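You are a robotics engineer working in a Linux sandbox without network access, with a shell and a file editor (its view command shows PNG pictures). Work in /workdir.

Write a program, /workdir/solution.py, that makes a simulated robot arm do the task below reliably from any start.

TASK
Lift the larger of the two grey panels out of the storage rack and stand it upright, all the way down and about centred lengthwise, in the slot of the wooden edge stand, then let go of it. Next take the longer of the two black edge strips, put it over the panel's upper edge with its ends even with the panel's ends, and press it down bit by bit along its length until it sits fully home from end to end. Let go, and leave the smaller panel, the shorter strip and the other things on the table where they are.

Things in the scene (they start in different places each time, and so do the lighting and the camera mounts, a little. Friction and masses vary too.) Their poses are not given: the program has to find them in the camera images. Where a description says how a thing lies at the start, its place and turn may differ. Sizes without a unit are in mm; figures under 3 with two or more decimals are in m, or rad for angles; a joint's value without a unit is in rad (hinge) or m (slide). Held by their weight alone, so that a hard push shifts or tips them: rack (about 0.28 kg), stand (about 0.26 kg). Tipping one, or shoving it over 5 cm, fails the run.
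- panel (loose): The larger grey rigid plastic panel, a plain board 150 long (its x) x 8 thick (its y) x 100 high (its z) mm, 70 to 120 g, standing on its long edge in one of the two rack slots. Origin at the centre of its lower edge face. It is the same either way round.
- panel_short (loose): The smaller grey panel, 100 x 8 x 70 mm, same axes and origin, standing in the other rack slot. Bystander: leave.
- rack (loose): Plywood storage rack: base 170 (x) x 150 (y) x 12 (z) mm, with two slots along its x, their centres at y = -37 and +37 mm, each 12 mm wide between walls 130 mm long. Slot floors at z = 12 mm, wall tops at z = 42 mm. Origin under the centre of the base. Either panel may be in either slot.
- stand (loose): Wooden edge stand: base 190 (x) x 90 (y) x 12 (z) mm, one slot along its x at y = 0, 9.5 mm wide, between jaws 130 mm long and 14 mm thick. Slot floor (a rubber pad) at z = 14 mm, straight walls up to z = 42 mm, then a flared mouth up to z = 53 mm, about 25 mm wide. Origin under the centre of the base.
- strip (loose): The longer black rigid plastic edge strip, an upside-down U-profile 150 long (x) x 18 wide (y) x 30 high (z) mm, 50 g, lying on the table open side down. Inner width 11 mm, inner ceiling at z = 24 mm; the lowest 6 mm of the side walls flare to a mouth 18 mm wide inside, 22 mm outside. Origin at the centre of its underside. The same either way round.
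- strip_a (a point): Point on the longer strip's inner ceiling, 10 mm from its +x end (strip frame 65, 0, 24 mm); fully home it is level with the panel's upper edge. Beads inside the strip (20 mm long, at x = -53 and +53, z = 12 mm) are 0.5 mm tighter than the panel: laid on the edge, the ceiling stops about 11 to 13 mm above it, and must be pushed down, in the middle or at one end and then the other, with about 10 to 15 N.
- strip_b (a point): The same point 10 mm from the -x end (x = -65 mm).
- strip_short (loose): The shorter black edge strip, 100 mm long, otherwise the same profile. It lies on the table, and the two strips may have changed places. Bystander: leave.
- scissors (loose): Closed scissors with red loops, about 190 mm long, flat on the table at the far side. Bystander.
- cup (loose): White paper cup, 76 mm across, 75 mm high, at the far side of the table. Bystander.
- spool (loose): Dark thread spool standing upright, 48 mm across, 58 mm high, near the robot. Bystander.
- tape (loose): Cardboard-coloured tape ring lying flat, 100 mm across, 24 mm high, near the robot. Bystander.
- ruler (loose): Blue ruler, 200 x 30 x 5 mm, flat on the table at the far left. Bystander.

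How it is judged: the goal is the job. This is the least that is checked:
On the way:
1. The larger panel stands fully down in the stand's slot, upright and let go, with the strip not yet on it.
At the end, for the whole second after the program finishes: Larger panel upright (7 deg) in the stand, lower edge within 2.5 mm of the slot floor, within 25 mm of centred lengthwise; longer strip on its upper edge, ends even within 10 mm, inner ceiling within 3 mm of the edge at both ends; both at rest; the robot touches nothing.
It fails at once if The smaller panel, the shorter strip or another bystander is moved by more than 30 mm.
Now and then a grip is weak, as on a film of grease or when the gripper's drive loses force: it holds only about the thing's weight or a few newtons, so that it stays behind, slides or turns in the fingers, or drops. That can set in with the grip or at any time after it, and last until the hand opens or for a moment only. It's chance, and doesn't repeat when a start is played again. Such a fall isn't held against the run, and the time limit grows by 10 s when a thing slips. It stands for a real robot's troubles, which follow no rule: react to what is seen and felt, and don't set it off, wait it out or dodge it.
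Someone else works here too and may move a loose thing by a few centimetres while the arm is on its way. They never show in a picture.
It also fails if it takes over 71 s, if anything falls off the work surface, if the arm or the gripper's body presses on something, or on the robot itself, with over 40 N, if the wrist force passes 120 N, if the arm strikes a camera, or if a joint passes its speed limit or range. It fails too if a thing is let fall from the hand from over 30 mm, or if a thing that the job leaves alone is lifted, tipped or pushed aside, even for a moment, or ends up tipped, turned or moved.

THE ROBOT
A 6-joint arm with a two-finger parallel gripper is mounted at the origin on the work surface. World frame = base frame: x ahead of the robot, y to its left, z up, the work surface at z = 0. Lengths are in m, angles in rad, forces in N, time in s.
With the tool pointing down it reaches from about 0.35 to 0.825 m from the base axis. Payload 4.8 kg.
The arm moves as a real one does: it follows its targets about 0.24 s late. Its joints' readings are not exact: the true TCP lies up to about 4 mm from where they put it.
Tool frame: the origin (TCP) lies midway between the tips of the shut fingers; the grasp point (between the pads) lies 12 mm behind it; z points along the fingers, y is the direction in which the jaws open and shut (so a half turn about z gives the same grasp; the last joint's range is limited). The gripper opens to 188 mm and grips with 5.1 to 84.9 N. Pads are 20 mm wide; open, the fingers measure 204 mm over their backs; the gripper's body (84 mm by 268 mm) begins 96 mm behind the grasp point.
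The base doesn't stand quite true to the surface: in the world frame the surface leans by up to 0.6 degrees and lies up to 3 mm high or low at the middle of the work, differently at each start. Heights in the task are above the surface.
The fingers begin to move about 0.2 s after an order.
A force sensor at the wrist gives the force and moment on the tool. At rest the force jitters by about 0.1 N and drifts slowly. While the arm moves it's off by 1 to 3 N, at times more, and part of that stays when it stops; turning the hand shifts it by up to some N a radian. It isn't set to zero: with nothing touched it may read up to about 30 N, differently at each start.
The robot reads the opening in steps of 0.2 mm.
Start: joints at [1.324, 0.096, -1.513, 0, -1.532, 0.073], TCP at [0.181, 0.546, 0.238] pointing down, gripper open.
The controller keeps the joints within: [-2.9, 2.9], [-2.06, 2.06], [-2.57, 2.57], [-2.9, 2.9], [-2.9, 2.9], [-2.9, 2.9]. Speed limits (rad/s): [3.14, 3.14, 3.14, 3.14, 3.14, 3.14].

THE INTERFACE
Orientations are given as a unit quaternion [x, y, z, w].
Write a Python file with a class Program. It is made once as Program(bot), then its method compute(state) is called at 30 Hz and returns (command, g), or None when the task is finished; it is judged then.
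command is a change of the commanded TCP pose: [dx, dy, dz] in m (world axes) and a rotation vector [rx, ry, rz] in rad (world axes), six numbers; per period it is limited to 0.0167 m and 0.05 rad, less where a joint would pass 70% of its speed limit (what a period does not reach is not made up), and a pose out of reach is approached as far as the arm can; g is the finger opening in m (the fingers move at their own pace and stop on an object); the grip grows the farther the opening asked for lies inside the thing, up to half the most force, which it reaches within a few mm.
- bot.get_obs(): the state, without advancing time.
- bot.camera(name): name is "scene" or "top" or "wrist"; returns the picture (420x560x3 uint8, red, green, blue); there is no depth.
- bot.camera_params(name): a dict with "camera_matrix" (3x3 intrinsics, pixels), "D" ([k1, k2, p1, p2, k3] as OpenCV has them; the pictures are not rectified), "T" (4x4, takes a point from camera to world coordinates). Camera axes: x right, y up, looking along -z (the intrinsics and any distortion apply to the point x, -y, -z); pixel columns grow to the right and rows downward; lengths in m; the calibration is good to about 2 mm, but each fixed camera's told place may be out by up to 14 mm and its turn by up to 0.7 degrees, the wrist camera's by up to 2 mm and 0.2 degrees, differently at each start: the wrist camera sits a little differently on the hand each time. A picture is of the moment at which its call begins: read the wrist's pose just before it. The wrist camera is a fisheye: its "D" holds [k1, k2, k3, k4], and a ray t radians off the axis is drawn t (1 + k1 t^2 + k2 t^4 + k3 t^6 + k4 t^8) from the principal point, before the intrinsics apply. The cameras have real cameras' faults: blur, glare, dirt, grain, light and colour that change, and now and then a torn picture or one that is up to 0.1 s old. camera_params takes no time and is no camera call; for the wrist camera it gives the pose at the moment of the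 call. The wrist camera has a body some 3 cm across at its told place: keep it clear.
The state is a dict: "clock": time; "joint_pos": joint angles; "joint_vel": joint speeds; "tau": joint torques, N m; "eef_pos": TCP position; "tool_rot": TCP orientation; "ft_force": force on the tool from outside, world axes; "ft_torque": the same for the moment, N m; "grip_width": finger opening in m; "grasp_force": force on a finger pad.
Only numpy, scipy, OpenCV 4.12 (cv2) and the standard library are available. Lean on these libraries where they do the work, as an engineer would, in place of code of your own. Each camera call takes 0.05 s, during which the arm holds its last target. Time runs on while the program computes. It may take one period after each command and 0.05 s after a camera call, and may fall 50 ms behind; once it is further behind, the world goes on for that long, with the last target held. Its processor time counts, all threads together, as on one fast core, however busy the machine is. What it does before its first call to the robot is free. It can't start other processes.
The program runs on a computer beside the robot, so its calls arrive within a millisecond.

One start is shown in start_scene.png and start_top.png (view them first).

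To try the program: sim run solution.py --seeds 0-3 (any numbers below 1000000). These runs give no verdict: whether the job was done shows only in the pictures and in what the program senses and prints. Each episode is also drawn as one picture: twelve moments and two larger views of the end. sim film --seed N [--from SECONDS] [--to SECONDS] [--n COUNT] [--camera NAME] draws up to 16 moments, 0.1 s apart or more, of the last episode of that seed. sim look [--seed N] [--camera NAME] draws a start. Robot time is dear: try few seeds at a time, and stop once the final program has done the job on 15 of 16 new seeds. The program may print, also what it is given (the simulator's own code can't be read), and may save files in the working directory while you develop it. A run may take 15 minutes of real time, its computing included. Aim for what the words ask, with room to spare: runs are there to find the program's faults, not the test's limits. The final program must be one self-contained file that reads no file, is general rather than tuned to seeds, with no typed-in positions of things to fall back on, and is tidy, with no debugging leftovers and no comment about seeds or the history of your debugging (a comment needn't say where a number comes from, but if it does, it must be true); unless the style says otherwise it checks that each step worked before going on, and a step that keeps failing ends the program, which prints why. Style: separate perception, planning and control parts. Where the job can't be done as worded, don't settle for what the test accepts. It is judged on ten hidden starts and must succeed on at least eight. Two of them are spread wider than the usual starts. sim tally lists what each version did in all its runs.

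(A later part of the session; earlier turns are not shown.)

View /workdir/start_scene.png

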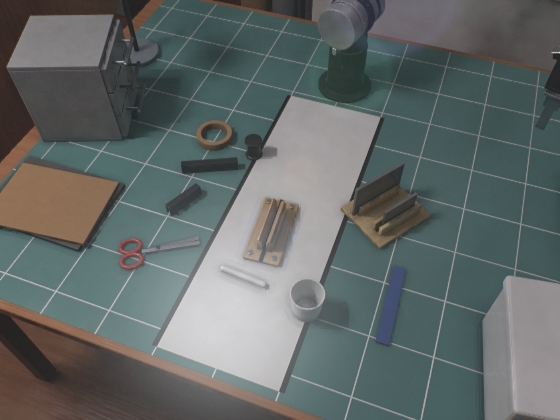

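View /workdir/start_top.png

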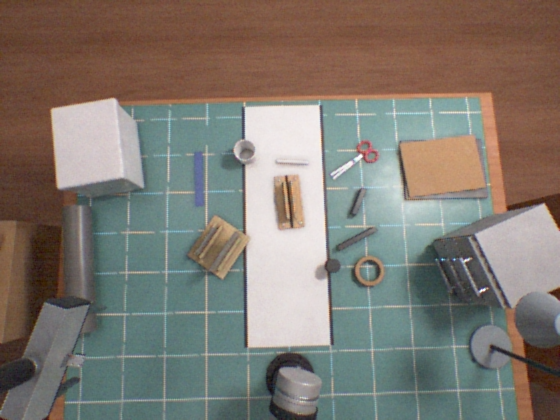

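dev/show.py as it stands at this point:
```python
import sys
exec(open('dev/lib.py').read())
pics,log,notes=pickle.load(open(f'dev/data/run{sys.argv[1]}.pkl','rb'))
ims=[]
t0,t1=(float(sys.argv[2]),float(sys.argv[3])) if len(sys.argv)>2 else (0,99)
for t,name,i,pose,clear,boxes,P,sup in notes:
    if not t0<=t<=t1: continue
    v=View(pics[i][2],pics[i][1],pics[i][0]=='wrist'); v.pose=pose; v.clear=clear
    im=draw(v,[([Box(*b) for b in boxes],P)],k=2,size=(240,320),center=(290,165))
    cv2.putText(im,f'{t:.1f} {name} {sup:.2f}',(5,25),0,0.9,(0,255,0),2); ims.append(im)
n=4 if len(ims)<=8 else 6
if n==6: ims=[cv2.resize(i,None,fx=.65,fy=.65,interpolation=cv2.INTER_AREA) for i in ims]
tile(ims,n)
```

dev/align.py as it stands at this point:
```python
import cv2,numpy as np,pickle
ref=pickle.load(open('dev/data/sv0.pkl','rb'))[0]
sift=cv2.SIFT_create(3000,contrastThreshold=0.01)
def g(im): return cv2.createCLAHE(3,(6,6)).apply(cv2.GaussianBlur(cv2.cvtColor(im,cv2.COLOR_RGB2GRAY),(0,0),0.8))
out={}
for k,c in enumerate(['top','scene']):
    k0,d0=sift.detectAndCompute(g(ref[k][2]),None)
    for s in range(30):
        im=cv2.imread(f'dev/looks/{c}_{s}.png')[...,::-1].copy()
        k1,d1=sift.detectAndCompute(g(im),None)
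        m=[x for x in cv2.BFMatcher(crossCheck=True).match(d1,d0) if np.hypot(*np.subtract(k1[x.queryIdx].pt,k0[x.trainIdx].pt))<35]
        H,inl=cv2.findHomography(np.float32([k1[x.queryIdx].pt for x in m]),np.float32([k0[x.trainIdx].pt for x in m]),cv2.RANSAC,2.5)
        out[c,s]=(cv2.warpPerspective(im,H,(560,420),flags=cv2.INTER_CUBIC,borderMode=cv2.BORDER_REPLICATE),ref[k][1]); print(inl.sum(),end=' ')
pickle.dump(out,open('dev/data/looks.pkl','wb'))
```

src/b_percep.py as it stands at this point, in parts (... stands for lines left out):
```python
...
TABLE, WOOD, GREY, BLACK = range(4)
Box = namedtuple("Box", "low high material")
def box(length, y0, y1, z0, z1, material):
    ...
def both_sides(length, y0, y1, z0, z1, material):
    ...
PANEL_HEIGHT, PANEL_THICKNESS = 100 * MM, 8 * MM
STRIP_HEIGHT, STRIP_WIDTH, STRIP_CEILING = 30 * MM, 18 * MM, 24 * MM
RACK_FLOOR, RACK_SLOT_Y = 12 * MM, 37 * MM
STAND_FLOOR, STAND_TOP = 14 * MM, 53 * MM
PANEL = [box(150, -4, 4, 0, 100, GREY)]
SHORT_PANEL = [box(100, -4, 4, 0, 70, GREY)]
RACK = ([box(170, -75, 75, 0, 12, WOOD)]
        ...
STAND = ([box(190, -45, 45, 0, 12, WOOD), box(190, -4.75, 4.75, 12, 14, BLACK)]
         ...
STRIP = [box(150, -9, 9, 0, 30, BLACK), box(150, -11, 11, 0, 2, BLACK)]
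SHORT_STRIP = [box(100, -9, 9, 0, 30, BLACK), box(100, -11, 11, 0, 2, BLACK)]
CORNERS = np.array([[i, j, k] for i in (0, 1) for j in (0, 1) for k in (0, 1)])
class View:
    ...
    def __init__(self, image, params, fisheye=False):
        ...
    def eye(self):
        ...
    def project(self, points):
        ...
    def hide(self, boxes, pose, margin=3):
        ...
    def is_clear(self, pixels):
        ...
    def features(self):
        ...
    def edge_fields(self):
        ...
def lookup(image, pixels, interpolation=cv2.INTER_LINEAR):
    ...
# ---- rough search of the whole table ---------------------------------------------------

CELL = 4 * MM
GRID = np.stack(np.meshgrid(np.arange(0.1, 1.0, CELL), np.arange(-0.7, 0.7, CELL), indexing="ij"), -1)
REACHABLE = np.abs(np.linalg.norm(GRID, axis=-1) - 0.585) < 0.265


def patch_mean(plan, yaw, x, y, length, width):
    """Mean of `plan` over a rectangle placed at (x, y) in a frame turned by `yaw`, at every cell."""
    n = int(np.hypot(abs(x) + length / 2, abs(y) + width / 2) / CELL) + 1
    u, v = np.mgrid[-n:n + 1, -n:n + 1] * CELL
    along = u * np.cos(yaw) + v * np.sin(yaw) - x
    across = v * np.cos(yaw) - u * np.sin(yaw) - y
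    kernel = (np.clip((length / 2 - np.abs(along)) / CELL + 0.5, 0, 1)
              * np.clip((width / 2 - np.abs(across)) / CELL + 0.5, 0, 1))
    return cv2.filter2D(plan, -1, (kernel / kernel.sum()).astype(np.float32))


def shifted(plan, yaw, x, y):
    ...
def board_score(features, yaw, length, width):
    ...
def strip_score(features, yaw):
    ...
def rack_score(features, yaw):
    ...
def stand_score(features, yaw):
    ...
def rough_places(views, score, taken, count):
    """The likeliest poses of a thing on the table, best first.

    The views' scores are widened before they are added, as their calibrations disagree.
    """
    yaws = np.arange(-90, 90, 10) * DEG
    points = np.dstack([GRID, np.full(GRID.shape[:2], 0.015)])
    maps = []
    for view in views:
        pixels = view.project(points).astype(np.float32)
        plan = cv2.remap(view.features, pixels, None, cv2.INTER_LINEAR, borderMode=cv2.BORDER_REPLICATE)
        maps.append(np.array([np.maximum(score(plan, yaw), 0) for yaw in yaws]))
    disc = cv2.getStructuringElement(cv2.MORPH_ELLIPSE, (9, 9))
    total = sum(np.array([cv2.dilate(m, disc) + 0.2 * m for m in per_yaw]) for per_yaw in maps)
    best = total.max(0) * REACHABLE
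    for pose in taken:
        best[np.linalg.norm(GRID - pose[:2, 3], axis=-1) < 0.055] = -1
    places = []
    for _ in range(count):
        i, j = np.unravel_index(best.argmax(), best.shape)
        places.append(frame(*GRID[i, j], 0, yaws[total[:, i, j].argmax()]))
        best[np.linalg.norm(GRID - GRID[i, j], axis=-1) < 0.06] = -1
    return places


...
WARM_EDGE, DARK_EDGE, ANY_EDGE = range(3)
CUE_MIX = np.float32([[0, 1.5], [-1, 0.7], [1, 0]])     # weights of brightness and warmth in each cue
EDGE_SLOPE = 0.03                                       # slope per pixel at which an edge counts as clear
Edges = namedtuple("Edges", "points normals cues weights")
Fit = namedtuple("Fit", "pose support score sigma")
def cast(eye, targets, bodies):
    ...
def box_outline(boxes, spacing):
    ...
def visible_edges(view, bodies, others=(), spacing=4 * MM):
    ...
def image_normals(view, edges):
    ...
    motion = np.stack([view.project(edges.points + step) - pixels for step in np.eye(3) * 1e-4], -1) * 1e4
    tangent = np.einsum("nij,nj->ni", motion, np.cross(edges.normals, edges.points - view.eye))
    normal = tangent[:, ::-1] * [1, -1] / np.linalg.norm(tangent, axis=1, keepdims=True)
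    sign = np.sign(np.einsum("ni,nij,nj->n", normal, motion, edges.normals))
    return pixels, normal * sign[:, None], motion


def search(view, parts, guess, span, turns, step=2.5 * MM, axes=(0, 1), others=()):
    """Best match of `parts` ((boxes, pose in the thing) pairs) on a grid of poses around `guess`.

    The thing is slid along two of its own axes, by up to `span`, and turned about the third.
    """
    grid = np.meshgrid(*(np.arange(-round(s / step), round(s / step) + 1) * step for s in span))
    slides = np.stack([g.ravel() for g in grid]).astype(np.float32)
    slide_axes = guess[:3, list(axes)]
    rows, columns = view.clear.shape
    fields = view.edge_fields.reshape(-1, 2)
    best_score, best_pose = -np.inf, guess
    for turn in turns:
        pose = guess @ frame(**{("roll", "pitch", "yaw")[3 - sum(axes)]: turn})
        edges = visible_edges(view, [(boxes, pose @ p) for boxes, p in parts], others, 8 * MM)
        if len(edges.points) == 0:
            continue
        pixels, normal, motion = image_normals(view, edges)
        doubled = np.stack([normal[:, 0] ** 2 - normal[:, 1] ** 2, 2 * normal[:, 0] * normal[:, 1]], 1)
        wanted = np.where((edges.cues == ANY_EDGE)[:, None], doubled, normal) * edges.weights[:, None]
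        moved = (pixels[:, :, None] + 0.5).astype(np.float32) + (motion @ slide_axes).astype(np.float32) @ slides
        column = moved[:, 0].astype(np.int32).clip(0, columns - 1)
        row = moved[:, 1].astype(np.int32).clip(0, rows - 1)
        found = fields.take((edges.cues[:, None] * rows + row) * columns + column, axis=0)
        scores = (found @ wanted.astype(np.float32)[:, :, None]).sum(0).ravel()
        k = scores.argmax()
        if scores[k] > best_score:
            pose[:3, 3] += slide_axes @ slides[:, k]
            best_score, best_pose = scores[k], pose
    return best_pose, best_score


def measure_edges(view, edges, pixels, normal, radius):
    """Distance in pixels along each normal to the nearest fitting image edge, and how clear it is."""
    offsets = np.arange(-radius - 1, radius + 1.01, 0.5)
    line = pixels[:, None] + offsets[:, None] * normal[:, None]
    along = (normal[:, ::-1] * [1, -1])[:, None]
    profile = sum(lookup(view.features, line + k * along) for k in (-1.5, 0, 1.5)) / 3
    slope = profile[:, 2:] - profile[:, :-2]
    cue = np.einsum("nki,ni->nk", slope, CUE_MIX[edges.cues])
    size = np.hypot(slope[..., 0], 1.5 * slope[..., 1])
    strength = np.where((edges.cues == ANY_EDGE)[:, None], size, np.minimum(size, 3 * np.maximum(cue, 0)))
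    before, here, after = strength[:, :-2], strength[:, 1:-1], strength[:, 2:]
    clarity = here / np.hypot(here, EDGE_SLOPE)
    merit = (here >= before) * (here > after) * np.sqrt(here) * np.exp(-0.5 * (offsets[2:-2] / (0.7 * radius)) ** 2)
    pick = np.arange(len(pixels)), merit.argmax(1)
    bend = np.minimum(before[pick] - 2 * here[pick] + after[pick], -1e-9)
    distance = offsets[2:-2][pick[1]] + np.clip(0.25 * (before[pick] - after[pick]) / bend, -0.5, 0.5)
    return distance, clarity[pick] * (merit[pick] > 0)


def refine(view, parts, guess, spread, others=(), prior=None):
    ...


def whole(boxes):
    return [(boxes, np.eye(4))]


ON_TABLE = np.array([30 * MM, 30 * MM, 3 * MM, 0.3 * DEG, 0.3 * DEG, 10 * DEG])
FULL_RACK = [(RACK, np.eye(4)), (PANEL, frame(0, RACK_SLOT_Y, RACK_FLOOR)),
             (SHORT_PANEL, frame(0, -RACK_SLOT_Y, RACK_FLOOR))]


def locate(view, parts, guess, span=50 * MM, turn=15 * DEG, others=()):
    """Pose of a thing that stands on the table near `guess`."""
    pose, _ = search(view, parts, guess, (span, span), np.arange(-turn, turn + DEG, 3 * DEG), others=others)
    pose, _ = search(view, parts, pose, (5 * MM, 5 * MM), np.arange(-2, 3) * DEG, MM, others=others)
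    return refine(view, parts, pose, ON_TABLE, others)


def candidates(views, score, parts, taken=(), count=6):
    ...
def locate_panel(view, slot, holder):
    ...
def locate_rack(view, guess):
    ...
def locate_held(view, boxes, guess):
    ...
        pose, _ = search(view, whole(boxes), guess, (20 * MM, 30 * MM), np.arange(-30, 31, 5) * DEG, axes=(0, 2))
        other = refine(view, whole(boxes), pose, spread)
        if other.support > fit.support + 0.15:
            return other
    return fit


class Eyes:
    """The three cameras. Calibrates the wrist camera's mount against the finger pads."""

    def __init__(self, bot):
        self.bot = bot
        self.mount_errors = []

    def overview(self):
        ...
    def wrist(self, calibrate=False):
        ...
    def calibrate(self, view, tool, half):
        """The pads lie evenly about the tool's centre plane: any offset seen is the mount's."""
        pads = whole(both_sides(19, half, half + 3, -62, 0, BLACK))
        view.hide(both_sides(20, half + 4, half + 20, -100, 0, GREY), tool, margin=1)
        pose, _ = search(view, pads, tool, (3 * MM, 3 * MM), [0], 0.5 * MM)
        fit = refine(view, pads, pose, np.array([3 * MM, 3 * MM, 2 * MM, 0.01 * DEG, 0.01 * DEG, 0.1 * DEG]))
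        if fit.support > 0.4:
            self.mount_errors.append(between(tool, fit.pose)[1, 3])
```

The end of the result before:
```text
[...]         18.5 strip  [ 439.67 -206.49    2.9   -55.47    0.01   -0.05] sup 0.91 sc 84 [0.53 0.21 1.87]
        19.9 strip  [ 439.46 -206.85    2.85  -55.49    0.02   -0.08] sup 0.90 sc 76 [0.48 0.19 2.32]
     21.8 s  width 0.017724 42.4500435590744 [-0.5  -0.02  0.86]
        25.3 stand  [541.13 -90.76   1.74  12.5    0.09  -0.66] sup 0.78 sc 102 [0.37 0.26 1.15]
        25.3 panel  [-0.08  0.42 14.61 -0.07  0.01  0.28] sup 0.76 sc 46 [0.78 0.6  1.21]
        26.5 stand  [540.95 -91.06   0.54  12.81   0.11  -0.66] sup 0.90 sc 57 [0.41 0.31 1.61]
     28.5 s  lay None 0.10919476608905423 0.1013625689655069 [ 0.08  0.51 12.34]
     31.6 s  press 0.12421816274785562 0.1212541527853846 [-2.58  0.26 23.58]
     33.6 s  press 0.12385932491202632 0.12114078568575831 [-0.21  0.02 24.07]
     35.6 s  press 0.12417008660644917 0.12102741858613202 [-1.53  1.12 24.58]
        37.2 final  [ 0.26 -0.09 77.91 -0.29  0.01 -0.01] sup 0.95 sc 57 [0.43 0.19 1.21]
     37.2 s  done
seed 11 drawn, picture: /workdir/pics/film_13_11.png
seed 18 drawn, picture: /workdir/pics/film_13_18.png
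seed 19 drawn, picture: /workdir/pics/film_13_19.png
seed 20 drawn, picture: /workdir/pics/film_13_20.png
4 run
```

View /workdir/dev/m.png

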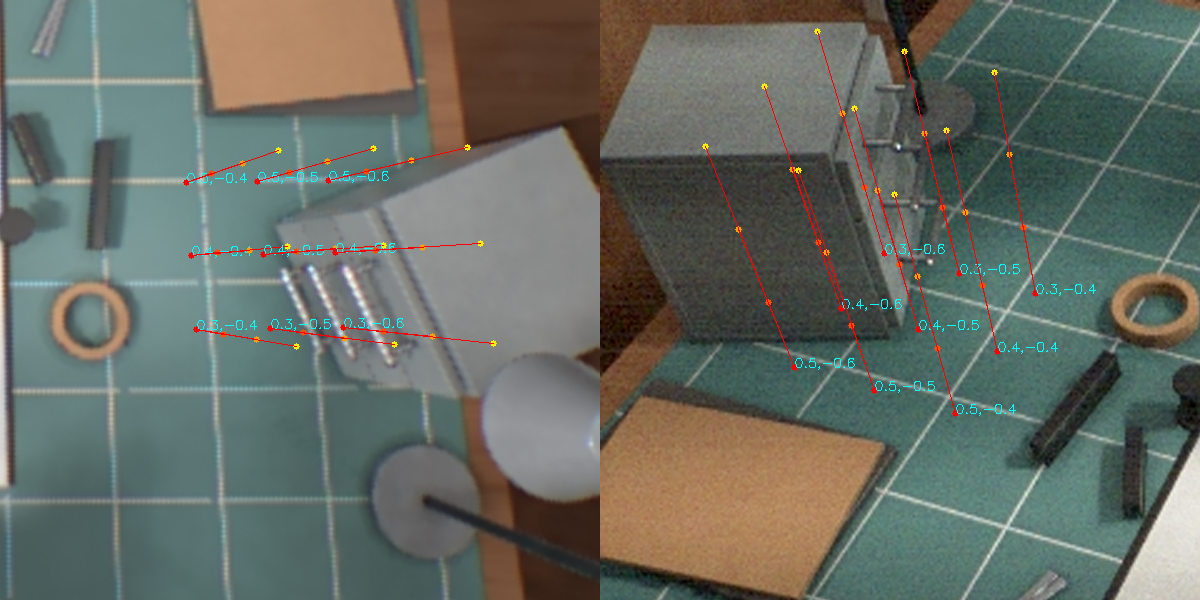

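```bash
cd /workdir; python3 dev/show.py 18 19 26
```

View /workdir/dev/m.png

View /workdir/pics/film_13_19.png

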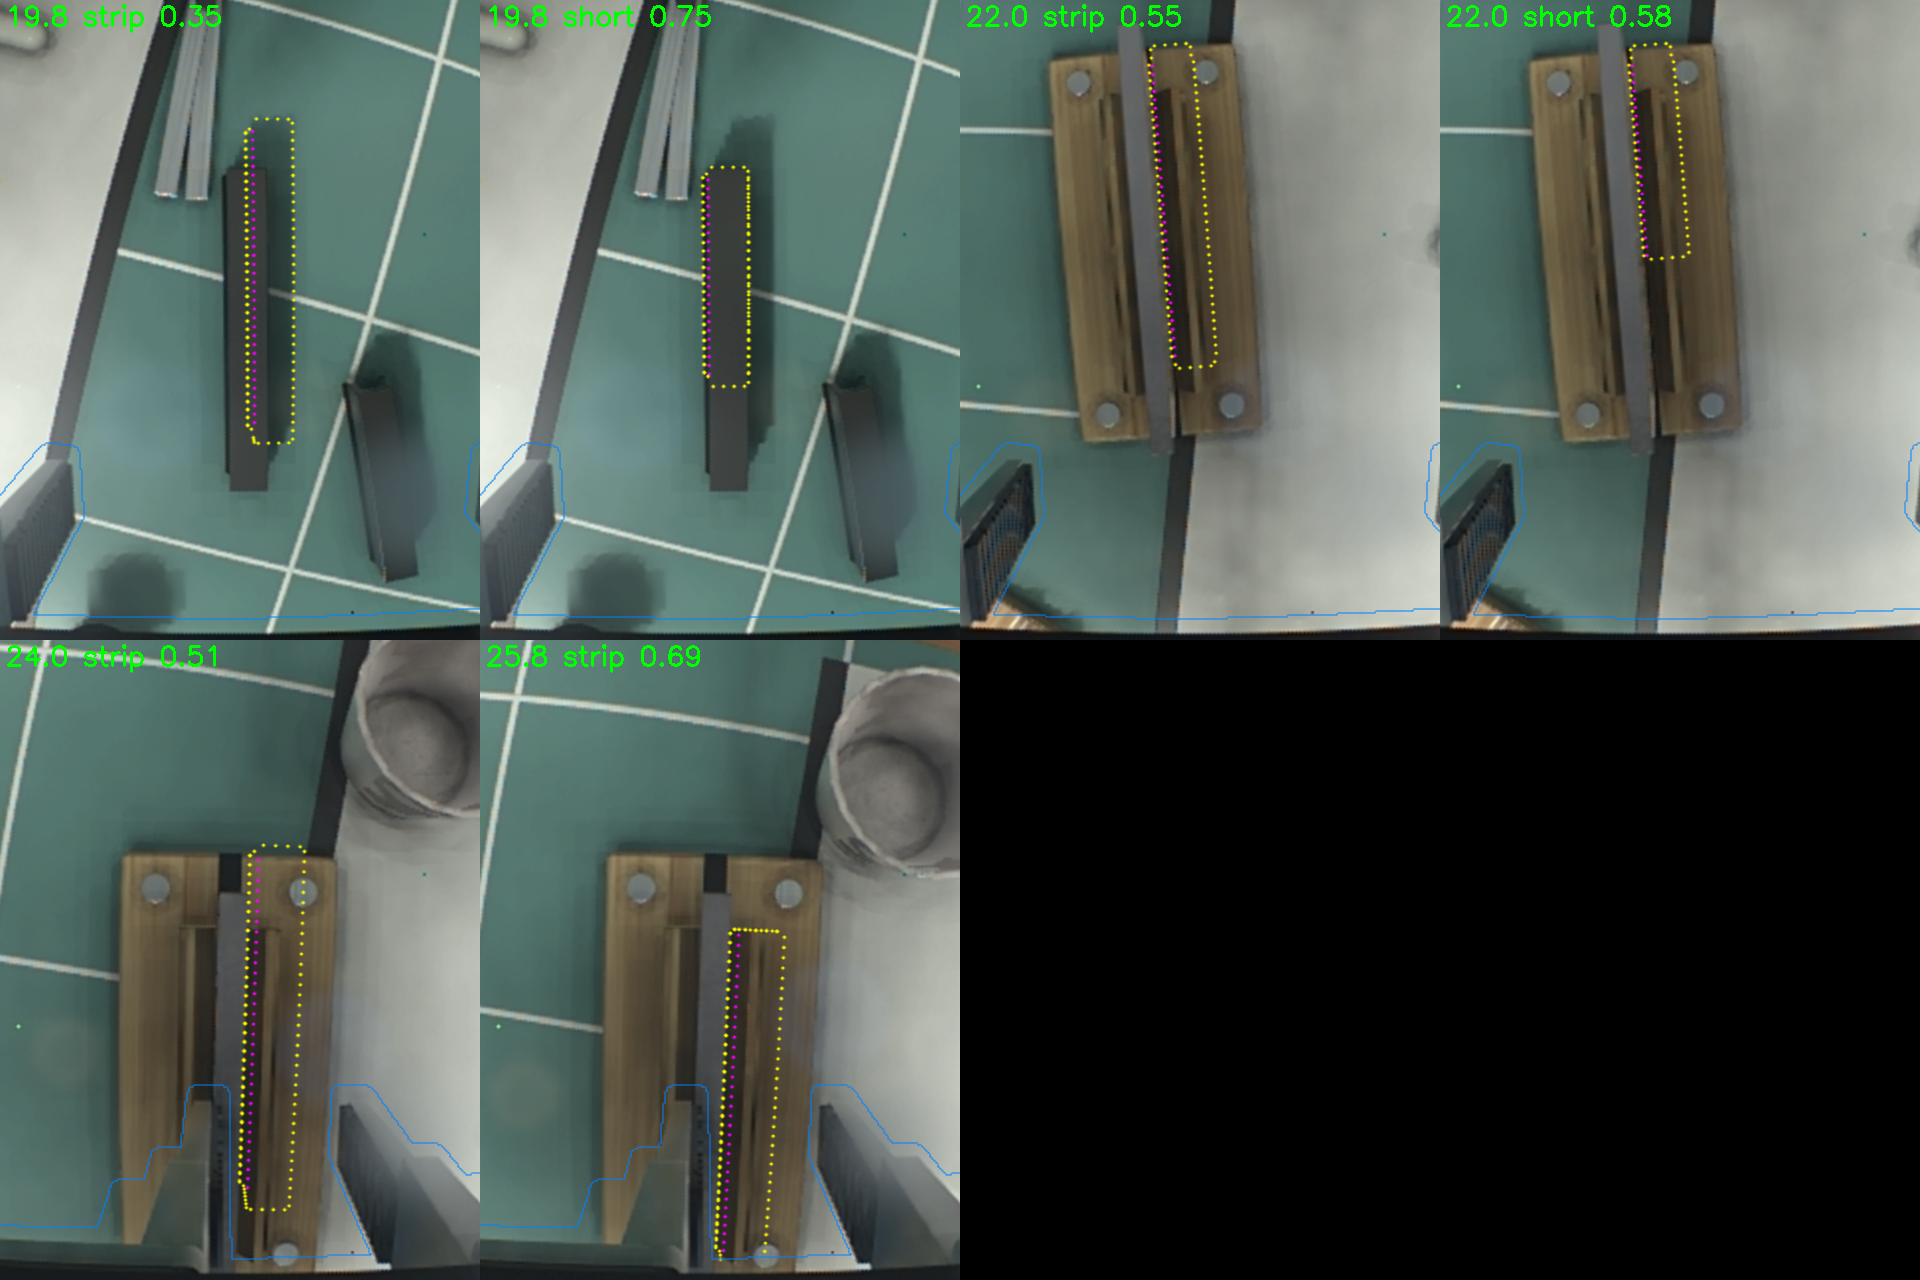

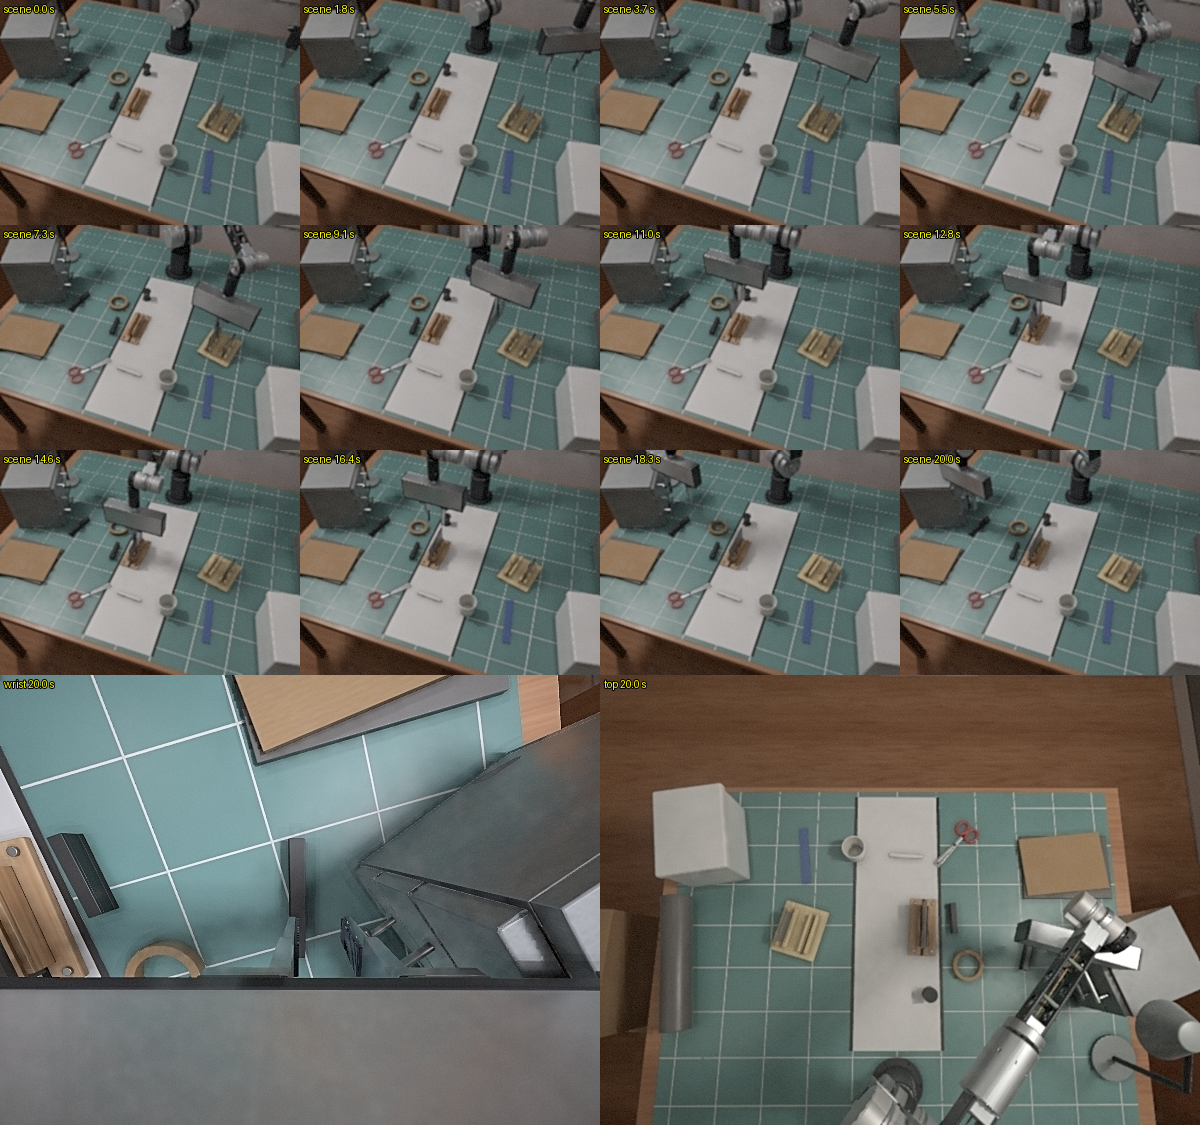

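```bash
cd /workdir; cat > src/d_tmp.py <<'E'
def plan_view(view, height):
    """The view's features on the table grid, taking everything to lie at `height`."""
    pixels = view.project(np.dstack([GRID, np.full(GRID.shape[:2], height)])).astype(np.float32)
    return cv2.remap(view.features, pixels, None, cv2.INTER_LINEAR, borderMode=cv2.BORDER_REPLICATE)

def furniture(view):
    plan = cv2.medianBlur(plan_view(view, 0), 5)
    brightness, warmth = plan[REACHABLE].T
    mat = np.percentile(warmth, 35)
    neutral = np.median(warmth[brightness > np.percentile(brightness, 90)])
    level = (plan[..., 1] - mat) / max(neutral - mat, 0.15)
    table = cv2.morphologyEx((level < 0.55).astype(np.uint8), cv2.MORPH_OPEN, np.ones((9, 9), np.uint8))
    inside = (np.cumsum(table, 1) > 0) & (np.cumsum(table[:, ::-1], 1)[:, ::-1] > 0)
    return level, ~inside & (level < 1.7)
E
cat > dev/t5.py <<'E'
exec(open('dev/lib.py').read())
L=pickle.load(open('dev/data/looks.pkl','rb')); ims=[]
for s in [0,2,4,5,6,9,11,12,13,17,18,19,20,21,24,29]:
    vs=[View(*L[c,s]) for c in ('top','scene')]
    r=[furniture(v) for v in vs]
    m=cv2.morphologyEx((r[0][1]&r[1][1]).astype('u1'),cv2.MORPH_OPEN,np.ones((9,9),'u1'))
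    for l,o in r:
        im=cv2.merge([np.clip(l*90+50,0,255).astype('u1')]*3); im[o,2]=200; im[m>0,0]=255; ims.append(im[::-1,::-1])
tile(ims,4)
E
python3 dev/t5.py
```

View /workdir/dev/m.png

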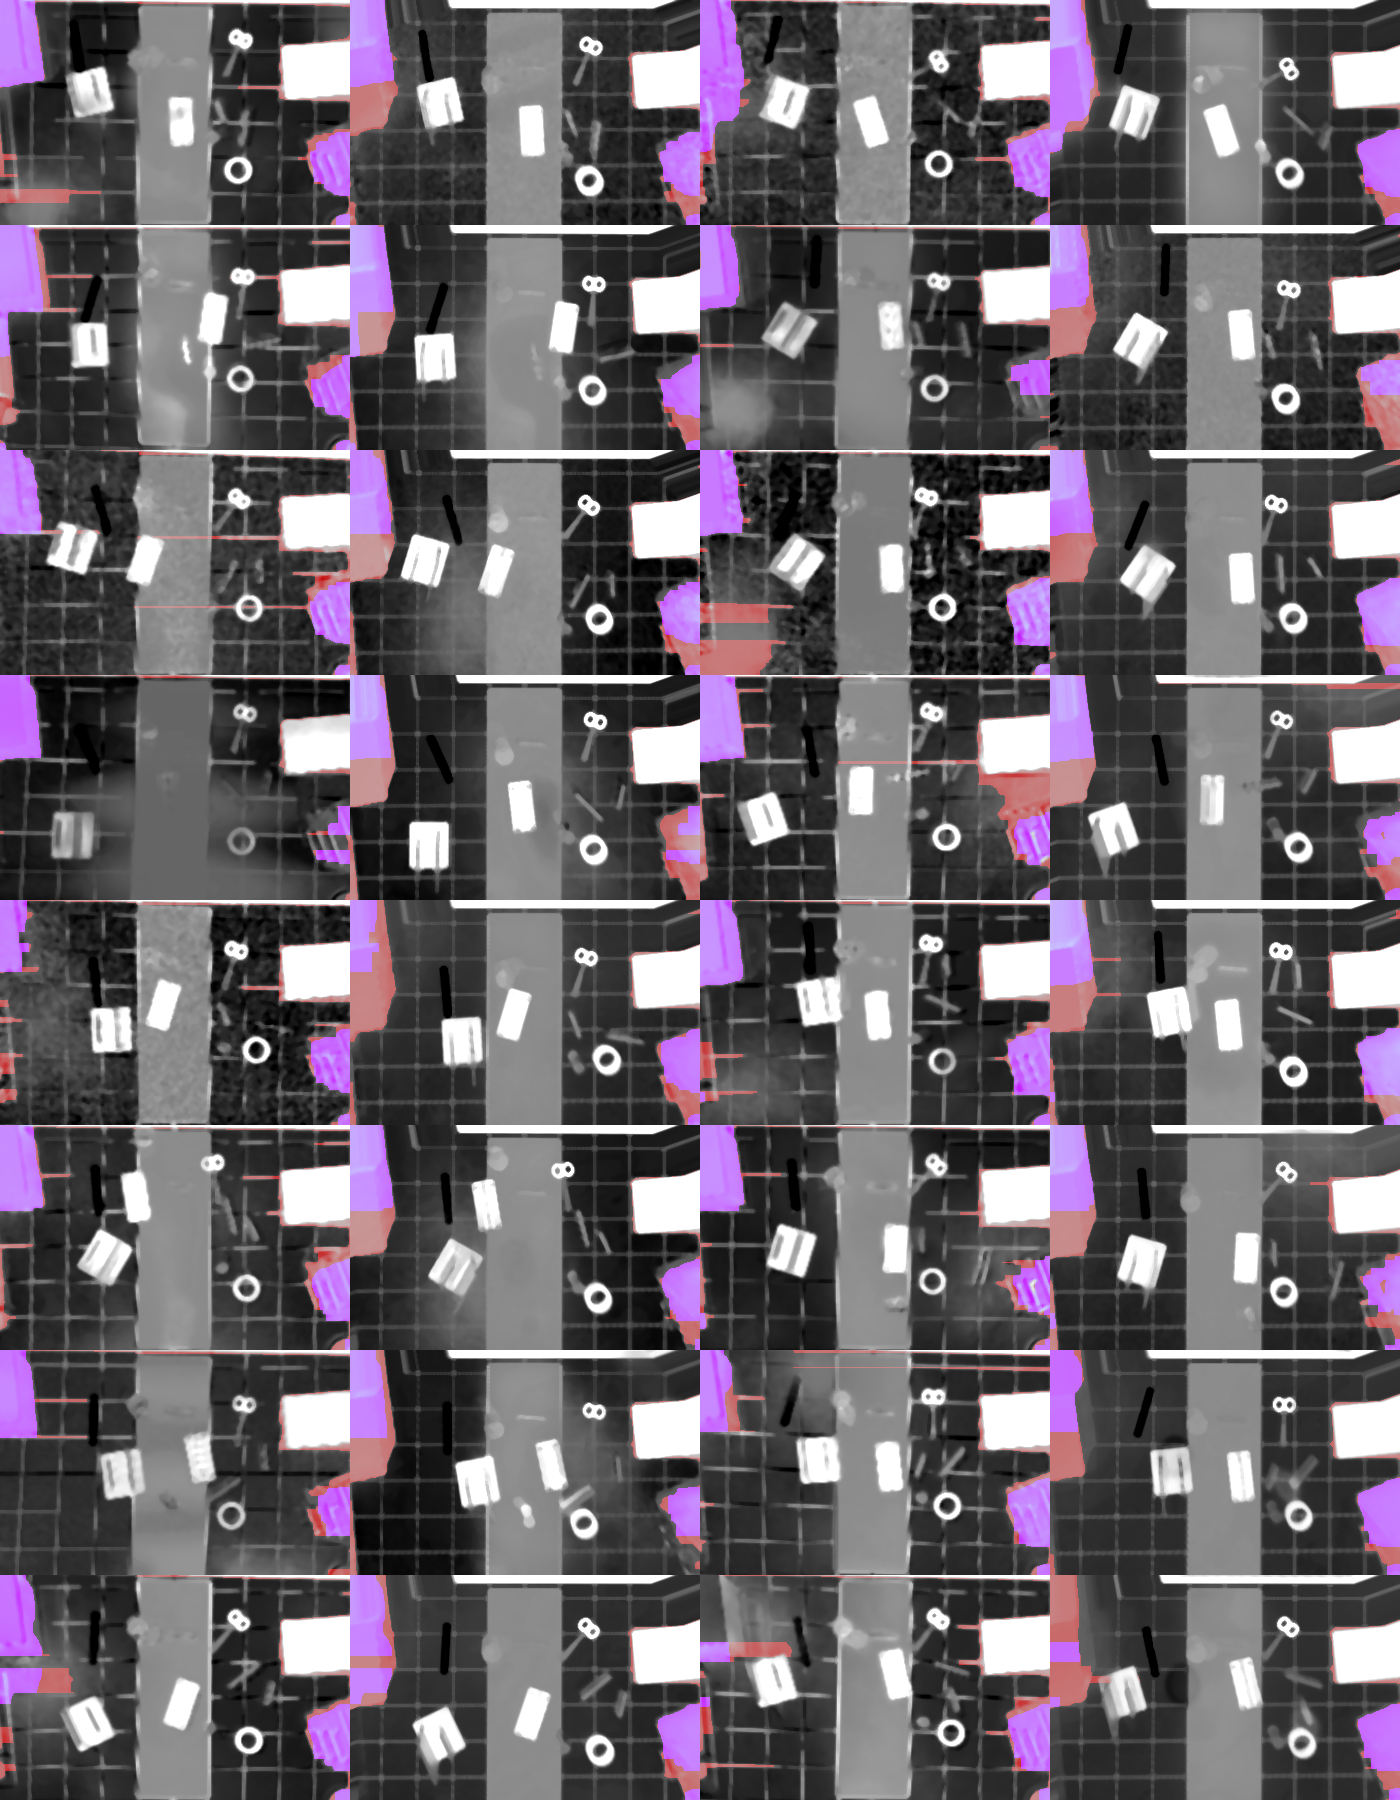

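```bash
cd /workdir; rm src/d_tmp.py; python3 - <<'E'
s=open('src/b_percep.py').read()

s=s.replace('''def patch_mean(''','''def plan_view(view, height):
    """The view's features on the table grid, taking everything to lie at `height`."""
    pixels = view.project(np.dstack([GRID, np.full(GRID.shape[:2], height)])).astype(np.float32)
    return cv2.remap(view.features, pixels, None, cv2.INTER_LINEAR, borderMode=cv2.BORDER_REPLICATE)


def furniture_distance(views):
    """Distance from each grid cell to the tall grey things at the table's sides, negative inside them.

    They show as wide areas, neither mat nor wood coloured, beyond which no mat is seen.
    """
    levels = []
    for view in views:
        plan = cv2.medianBlur(plan_view(view, 0), 5)
        brightness, warmth = plan[REACHABLE].T
        mat = np.percentile(warmth, 35)
        white = np.median(warmth[brightness > np.percentile(brightness, 90)])
        levels.append((plan[..., 1] - mat) / max(white - mat, 0.15))
    block = np.ones((9, 9), np.uint8)
    mat = cv2.morphologyEx((np.clip(levels, 0, 1).mean(0) < 0.6).astype(np.uint8), cv2.MORPH_OPEN, block)
    on_mat = (np.cumsum(mat, 1) > 0) & (np.cumsum(mat[:, ::-1], 1)[:, ::-1] > 0)
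    tall = cv2.morphologyEx((~on_mat & (np.max(levels, 0) < 1.9)).astype(np.uint8), cv2.MORPH_OPEN, block)
    return CELL * (cv2.distanceTransform(1 - tall, cv2.DIST_L2, 5) - cv2.distanceTransform(tall, cv2.DIST_L2, 5))


def patch_mean(''')
s=s.replace('''    points = np.dstack([GRID, np.full(GRID.shape[:2], 0.015)])
    maps = []
    for view in views:
        pixels = view.project(points).astype(np.float32)
        plan = cv2.remap(view.features, pixels, None, cv2.INTER_LINEAR, borderMode=cv2.BORDER_REPLICATE)
        maps.append(np.array([np.maximum(score(plan, yaw), 0) for yaw in yaws]))
''','''    plans = [plan_view(view, 15 * MM) for view in views]
    maps = [np.array([np.maximum(score(plan, yaw), 0) for yaw in yaws]) for plan in plans]
''')
s=s.replace('''    for pose in taken:
        best[np.linalg.norm(GRID - pose[:2, 3], axis=-1) < 0.055] = -1
''','''    for pose in taken:
        best[np.all(np.abs((GRID - pose[:2, 3]) @ pose[:2, :2]) < (0.1, 0.05), axis=-1)] = -1
''')

a=s.index('def search('); b=s.index('def measure_edges')
s=s[:a]+'''def search(view, parts, guess, span, turns, step=2.5 * MM, axes=(0, 1), others=(), count=1):
    """The best matches, as (pose, score), of `parts` on a grid of poses around `guess`.

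    Parts are (boxes, pose in the thing) pairs. The thing is slid along two of its own axes by up
    to `span` and turned about the third.
    """
    grid = np.meshgrid(*(np.arange(-round(s / step), round(s / step) + 1) * step for s in span))
    slides = np.stack([g.ravel() for g in grid]).astype(np.float32)
    slide_axes = guess[:3, list(axes)]
    rows, columns = view.clear.shape
    fields = view.edge_fields.reshape(-1, 2)
    poses = [guess @ frame(**{("roll", "pitch", "yaw")[3 - sum(axes)]: turn}) for turn in turns]
    scores = np.zeros((len(poses), slides.shape[1]))
    for pose, row_of_scores in zip(poses, scores):
        edges = visible_edges(view, [(boxes, pose @ p) for boxes, p in parts], others, 8 * MM)
        pixels, normal, motion = image_normals(view, edges)
        doubled = np.stack([normal[:, 0] ** 2 - normal[:, 1] ** 2, 2 * normal[:, 0] * normal[:, 1]], 1)
        wanted = np.where((edges.cues == ANY_EDGE)[:, None], doubled, normal) * edges.weights[:, None]
        moved = (pixels[:, :, None] + 0.5).astype(np.float32) + (motion @ slide_axes).astype(np.float32) @ slides
        column = moved[:, 0].astype(np.int32).clip(0, columns - 1)
        row = moved[:, 1].astype(np.int32).clip(0, rows - 1)
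        found = fields.take((edges.cues[:, None] * rows + row) * columns + column, axis=0)
        row_of_scores += (found @ wanted.astype(np.float32)[:, :, None]).sum(0).ravel()
    matches = []
    for _ in range(count):
        turn, k = np.unravel_index(scores.argmax(), scores.shape)
        matches.append((frame(*slide_axes @ slides[:, k]) @ poses[turn], scores[turn, k]))
        scores[:, np.all(np.abs(slides - slides[:, k:k + 1]) < [[5.5 * step], [1.5 * step]], axis=0)] = -np.inf
    return matches


'''+s[b:]

a=s.index('def locate(view'); b=s.index('class Eyes')
s=s[:a]+'''def best_fit(fits):
    return max(fits, key=lambda fit: fit.score)


def locate(view, parts, guess, span=(55 * MM, 55 * MM), turn=15 * DEG):
    """Pose of a thing that stands on the table near `guess`."""
    matches = search(view, parts, guess, span, np.arange(-turn, turn + DEG, 3 * DEG), count=4)
    fits = []
    for pose, score in matches:
        if fits and (best_fit(fits).support > 0.8 or score < 0.6 * matches[0][1]):
            break
        (pose, _), = search(view, parts, pose, (12 * MM, 5 * MM), np.arange(-2, 3) * DEG, MM)
        fits.append(refine(view, parts, pose, ON_TABLE))
    return best_fit(fits)


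def candidates(views, score, boxes, taken=(), count=6):
    """Where a thing may be, as the fixed cameras see it: the rough places ranked by their edges."""
    ranked = []
    for place in rough_places(views, score, taken, count):
        found = [search(view, whole(boxes), place, (30 * MM, 27 * MM), np.arange(-10, 11, 5) * DEG, 3 * MM)[0]
                 for view in views]
        ranked.append((sum(f[1] for f in found), max(found, key=lambda f: f[1])[0]))
    return [pose for _, pose in sorted(ranked, key=lambda r: -r[0])]


def locate_rack(view, guess):
    """Pose of the rack, turned so that the larger panel is in its +y slot."""
    fits = [locate(view, FULL_RACK, guess @ frame(yaw=k * np.pi)) for k in range(2)]
    if best_fit(fits).support < 0.65:
        fits += [locate(view, FULL_RACK, guess @ frame(yaw=(k + 0.5) * np.pi)) for k in range(2)]
    return best_fit(fits)


def locate_panel(view, holder, holder_pose, slot):
    """Pose of the larger panel standing in a slot of the rack or the stand."""
    others, centred = [(holder, holder_pose)], holder_pose @ slot
    spread = np.array([30 * MM, MM, 1.5 * MM, 2 * DEG, 0.4 * DEG, 1 * DEG])
    matches = search(view, whole(PANEL), centred, (45 * MM, 8 * MM), [0], MM, others=others, count=3)
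    return best_fit(refine(view, whole(PANEL), pose, spread, others, centred) for pose, _ in matches)


def locate_held(view, boxes, tool, grip):
    """Fit of a thing between the pads, given as its pose in the tool frame, and whether it has slipped.

    It can only slide and turn in the plane of the pads. `grip` is its pose when last seen.
    """
    parts = [(boxes, grip)]
    fit = refine(view, parts, tool, np.array([10 * MM, 0.3 * MM, MM, 0.1 * DEG, 0.3 * DEG, 0.2 * DEG]))
    loose = np.array([10 * MM, 0.3 * MM, 10 * MM, 0.1 * DEG, 8 * DEG, 0.2 * DEG])
    matches = search(view, parts, tool, (20 * MM, 35 * MM), np.arange(-40, 41, 5) * DEG, axes=(0, 2), count=3)
    moved = best_fit(refine(view, parts, pose, loose) for pose, _ in matches + [(tool, 0)])
    change = between(tool, moved.pose)
    slipped = (moved.support > max(fit.support + 0.15, 0.55)
               and (np.linalg.norm(change[:3, 3]) > 5 * MM or change[0, 0] < np.cos(4 * DEG)))
    if slipped:
        fit = moved
    return fit._replace(pose=between(tool, fit.pose) @ grip), slipped


'''+s[b:]
s=s.replace("pose, _ = search(view, pads,","(pose, _), = search(view, pads,")
s=s.replace('''FULL_RACK = [(RACK, np.eye(4)), (PANEL, frame(0, RACK_SLOT_Y, RACK_FLOOR)),
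             (SHORT_PANEL, frame(0, -RACK_SLOT_Y, RACK_FLOOR))]''','''RACK_SLOT = frame(0, RACK_SLOT_Y, RACK_FLOOR)
STAND_SLOT = frame(0, 0, STAND_FLOOR)
FULL_RACK = [(RACK, np.eye(4)), (PANEL, RACK_SLOT), (SHORT_PANEL, frame(0, -RACK_SLOT_Y, RACK_FLOOR))]''')
open('src/b_percep.py','w').write(s)
E
cat > dev/t6.py <<'E'
exec(open('dev/lib.py').read())
for s in [2,11,18,20]:
    pics,log,notes=pickle.load(open(f'dev/data/run{s}.pkl','rb'))
    for t,name,i,pose,clear,boxes,P,sup in notes:
        v=View(pics[i][2],pics[i][1],True); v.pose=pose; v.clear=clear; tool=toolpose(pics[i][3]); B=[Box(*b) for b in boxes]
        t0=time.process_time()
        if name=='held':
            g=between(tool,P)
            out=[]
            for d in (frame(),frame(z=-.008),frame(z=-.018),frame(pitch=.15),frame(z=-.01,pitch=-.3)):
                f,sl=locate_held(v,B,tool,d@g); out.append(f"{int(sl)} {f.support:.2f} {desc(between(g,f.pose))[[0,2,4]].round()}")
            print(s,round(t,1),len(B),*out,round((time.process_time()-t0)/5,2),sep=' | ')
        if name=='strip':
            r=np.random.default_rng(0); out=[]
            for k in range(5):
                f=locate(v,whole(STRIP),P@frame(*r.uniform(-.04,.04,2),0,r.uniform(-.2,.2))); out.append(f"{f.support:.2f} {desc(between(P,f.pose))[[0,1,3]].round()}")
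            print(s,round(t,1),'strip',*out,round((time.process_time()-t0)/5,2),sep=' | ')
E
python3 dev/t6.py
```

```text
2 | 6.8 | 1 | 0 0.82 [0. 0. 0.] | 0 0.70 [-0.  8.  0.] | 0 0.48 [-1. 18.  0.] | 0 0.59 [10.  0. -9.] | 0 0.58 [-18.  13.  17.] | 0.08
2 | 7.6 | 1 | 0 0.74 [-0. -0.  0.] | 0 0.60 [-1.  8.  0.] | 0 0.56 [-1. 18.  0.] | 0 0.55 [ 6.  0. -9.] | 0 0.52 [-17.  13.  17.] | 0.07
2 | 19.8 | 1 | 0 0.91 [ 0. -0. -0.] | 1 0.92 [-2.  2.  1.] | 1 0.65 [-1.  9. 18.] | 1 0.80 [ 8. -3. -4.] | 0 0.53 [-16.  13.  17.] | 0.07
2 | 20.9 | 1 | 0 0.91 [ 0. -0. -0.] | 1 0.92 [-2.  2.  1.] | 1 0.83 [15. -5. -8.] | 1 0.82 [15. -5. -8.] | 0 0.57 [-17.  13.  17.] | 0.07
2 | 23.6 | 1 | 0 0.80 [ 0. -0.  0.] | 1 0.80 [-4.  2.  2.] | 0 0.53 [-1. 18.  0.] | 1 0.65 [19. -2. -2.] | 0 0.53 [-15.  13.  17.] | 0.07
2 | 27.7 | strip | 0.87 [ 0. -0. -0.] | 0.87 [ 0. -0. -0.] | 0.87 [ 0. -0. -0.] | 0.87 [ 0. -0. -0.] | 0.87 [ 0. -0. -0.] | 0.06
2 | 29.2 | strip | 0.90 [-0.  0. -0.] | 0.90 [ 0. -0.  0.] | 0.90 [ 0. -0.  0.] | 0.90 [-0. -0. -0.] | 0.90 [-0.  0. -0.] | 0.06
2 | 31.1 | 2 | 0 0.92 [ 0.  0. -0.] | 0 0.77 [-0.  8.  0.] | 1 0.88 [ 1. -3. -3.] | 0 0.78 [ 2.  0. -9.] | 1 0.90 [ 0. -1. -0.] | 0.09
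2 | 31.9 | 2 | 0 0.95 [ 0. -0. -0.] | 1 0.95 [-0.  1.  0.] | 1 0.94 [ 0. -1. -0.] | 1 0.95 [ 0. -0. -0.] | 1 0.94 [ 0. -1. -0.] | 0.09
2 | 34.3 | 2 | 0 0.91 [ 0. -0.  0.] | 1 0.88 [ 1. -2. -2.] | 1 0.91 [ 1. -2. -1.] | 1 0.91 [ 1. -2. -2.] | 0 0.70 [-5. 11. 17.] | 0.08
2 | 37.4 | 2 | 0 0.73 [-0. -0.  0.] | 1 0.74 [-0. -0.  0.] | 0 0.56 [-1. 18.  0.] | 1 0.72 [ 0. -1. -0.] | 1 0.69 [12. -1. -0.] | 0.08
11 | 6.6 | 1 | 0 0.96 [ 0. -0.  0.] | 1 0.95 [-3.  2.  2.] | 1 0.84 [15. -6. -8.] | 1 0.79 [16. -3. -3.] | 1 0.85 [15. -6. -8.] | 0.06
11 | 7.4 | 1 | 0 0.94 [-0. -0.  0.] | 1 0.85 [14. -4. -5.] | 1 0.83 [14. -6. -8.] | 1 0.89 [ 7. -3. -3.] | 1 0.83 [14. -6. -8.] | 0.06
11 | 10.5 | 1 | 0 0.94 [-0. -0.  0.] | 1 0.94 [-1. -0.  1.] | 1 0.94 [-2.  0.  1.] | 1 0.95 [-1. -1.  1.] | 1 0.92 [-8.  4.  5.] | 0.05
11 | 11.8 | 1 | 0 0.97 [-0. -0.  0.] | 1 0.96 [-3.  2.  1.] | 1 0.84 [16. -5. -9.] | 1 0.84 [20. -5. -8.] | 1 0.86 [16. -5. -6.] | 0.05
11 | 14.4 | 1 | 0 0.94 [ 0. -0.  0.] | 1 0.85 [15. -1. -2.] | 1 0.85 [14. -3. -3.] | 1 0.81 [21. -5. -7.] | 0 0.59 [-15.  13.  17.] | 0.05
11 | 18.6 | strip | 0.95 [-0. -0.  0.] | 0.95 [-0. -0.  0.] | 0.95 [-0. -0.  0.] | 0.95 [-0. -0.  0.] | 0.95 [-0. -0.  0.] | 0.04
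11 | 20.2 | strip | 0.82 [ 0.  0. -0.] | 0.76 [4. 0. 0.] | 0.38 [ 0. -3.  3.] | 0.82 [-0.  0. -0.] | 0.82 [ 0.  0. -0.] | 0.07
11 | 22.0 | 2 | 0 0.94 [ 0. -0.  0.] | 1 0.94 [-0.  1.  0.] | 1 0.94 [ 0. -0. -0.] | 0 0.73 [ 2. -0. -9.] | 1 0.93 [ 0. -1. -0.] | 0.05
11 | 22.8 | 2 | 0 0.96 [ 0. -0.  0.] | 1 0.95 [ 0. -1. -0.] | 1 0.95 [ 0. -0. -0.] | 1 0.95 [ 0. -1. -0.] | 1 0.96 [ 0. -0. -0.] | 0.06
11 | 25.1 | 2 | 0 0.97 [ 0. -0.  0.] | 1 0.97 [ 0. -1. -0.] | 1 0.97 [ 0. -2. -0.] | 1 0.97 [ 0. -2. -0.] | 1 0.97 [ 0. -1. -0.] | 0.06
11 | 28.1 | 2 | 0 0.71 [ 0. -0.  0.] | 1 0.68 [12. -1.  1.] | 0 0.63 [-1. 18.  0.] | 1 0.68 [12. -1.  1.] | 1 0.68 [12. -0.  1.] | 0.06
18 | 7.2 | 1 | 0 0.94 [-0. -0.  0.] | 0 0.80 [-0.  8.  0.] | 1 0.86 [13. -6. -7.] | 1 0.95 [1. 0. 1.] | 1 0.86 [13. -5. -7.] | 0.05
18 | 8.1 | 1 | 0 0.92 [-0. -0.  0.] | 0 0.75 [0. 8. 0.] | 1 0.89 [ 7. -2. -2.] | 1 0.93 [-1.  1.  1.] | 1 0.83 [13. -5. -7.] | 0.04
18 | 10.7 | 1 | 0 0.93 [ 0.  0. -0.] | 0 0.78 [-0.  8.  0.] | 1 0.91 [-5.  5.  3.] | 1 0.83 [ 4. -2. -4.] | 1 0.93 [-3.  2.  2.] | 0.04
18 | 12.1 | 1 | 0 0.95 [ 0.  0. -0.] | 0 0.81 [-0.  8.  0.] | 1 0.86 [14. -5. -8.] | 1 0.86 [14. -5. -8.] | 1 0.79 [-10.   7.  10.] | 0.04
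18 | 14.7 | 1 | 0 0.73 [ 0. -0.  0.] | 0 0.54 [-0.  8.  0.] | 0 0.57 [-1. 18.  0.] | 1 0.61 [24. -5. -9.] | 1 0.67 [17. -2. -3.] | 0.04
18 | 19.8 | strip | 0.79 [-23.  12.  -0.] | 0.79 [-23.  12.  -0.] | 0.79 [-23.  12.  -0.] | 0.79 [-23.  12.  -0.] | 0.79 [-23.  12.  -0.] | 0.07
18 | 22.0 | strip | 0.55 [-29.  -0.  -0.] | 0.56 [-34.  37.   0.] | 0.55 [-29.  -0.  -0.] | 0.54 [-14.  37.   0.] | 0.55 [-0. -0.  0.] | 0.07
18 | 24.0 | strip | 0.64 [-33.   0.  -0.] | 0.64 [-33.  -0.  -0.] | 0.64 [-33.  -0.  -0.] | 0.64 [-33.  -0.  -0.] | 0.64 [-33.  -0.  -0.] | 0.07
18 | 25.8 | strip | 0.69 [ 0. -0. -0.] | 0.68 [-0. -0.  0.] | 0.69 [ 0. -0.  0.] | 0.69 [-0. -0.  0.] | 0.69 [-0. -0.  0.] | 0.07
18 | 27.6 | strip | 0.64 [-0. -0.  0.] | 0.64 [ 0. -0.  0.] | 0.64 [-0. -0.  0.] | 0.64 [-0. -0.  0.] | 0.64 [-0. -0.  0.] | 0.07
18 | 29.4 | strip | 0.80 [ 0.  0. -0.] | 0.80 [ 0.  0. -0.] | 0.80 [ 0.  0. -0.] | 0.80 [ 0.  0. -0.] | 0.80 [ 0.  0. -0.] | 0.07
20 | 7.0 | 1 | 0 0.94 [-0. -0.  0.] | 1 0.89 [ 9. -3. -3.] | 1 0.87 [10. -2. -2.] | 1 0.83 [18. -5. -8.] | 1 0.83 [18. -4. -8.] | 0.04
20 | 7.7 | 1 | 0 0.96 [-0. -0.  0.] | 1 0.95 [-2.  1.  1.] | 1 0.94 [-5.  4.  3.] | 1 0.82 [ 18.  -6. -10.] | 1 0.84 [17. -4. -8.] | 0.04
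20 | 10.4 | 1 | 0 0.93 [ 0. -0.  0.] | 1 0.92 [-2.  1.  1.] | 1 0.91 [-5.  4.  3.] | 1 0.83 [ 4. -3. -3.] | 0 0.54 [-14.  13.  17.] | 0.04
20 | 11.6 | 1 | 0 0.97 [ 0. -0. -0.] | 0 0.81 [-0.  8.  0.] | 1 0.89 [15. -5. -8.] | 1 0.90 [15. -5. -8.] | 1 0.89 [15. -5. -8.] | 0.04
20 | 14.2 | 1 | 0 0.97 [-0. -0.  0.] | 0 0.76 [-1.  8.  0.] | 1 0.89 [14. -1. -1.] | 0 0.64 [ 8.  0. -9.] | 1 0.78 [21. -2. -2.] | 0.05
20 | 18.5 | strip | 0.91 [ 0.  0. -0.] | 0.91 [ 0.  0. -0.] | 0.92 [ 0.  0. -0.] | 0.91 [ 0.  0. -0.] | 0.92 [ 0.  0. -0.] | 0.04
20 | 19.9 | strip | 0.90 [-0.  0. -0.] | 0.90 [-0. -0. -0.] | 0.90 [-0.  0. -0.] | 0.90 [-0. -0. -0.] | 0.90 [-0. -0. -0.] | 0.04
20 | 21.8 | 2 | 0 0.91 [ 0.  0. -0.] | 1 0.92 [ 0.  2. -0.] | 0 0.72 [-1. 18. -0.] | 0 0.78 [ 2.  0. -9.] | 0 0.75 [-5. 10. 17.] | 0.06
20 | 22.6 | 2 | 0 0.93 [ 0. -0. -0.] | 1 0.92 [ 0. -2. -0.] | 1 0.92 [ 0. -2. -0.] | 1 0.92 [ 0. -2. -0.] | 0 0.78 [-5. 11. 17.] | 0.08
20 | 25.3 | 2 | 0 0.95 [ 0. -0.  0.] | 0 0.76 [-0.  8.  0.] | 1 0.88 [ 1. -4. -6.] | 0 0.76 [ 2.  0. -9.] | 0 0.73 [-5. 10. 17.] | 0.08
20 | 28.5 | 2 | 0 0.84 [ 0. -0.  0.] | 1 0.80 [12. -1.  0.] | 1 0.73 [11. -3. -4.] | 1 0.80 [12. -1.  0.] | 1 0.80 [11. -1.  0.] | 0.08
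```

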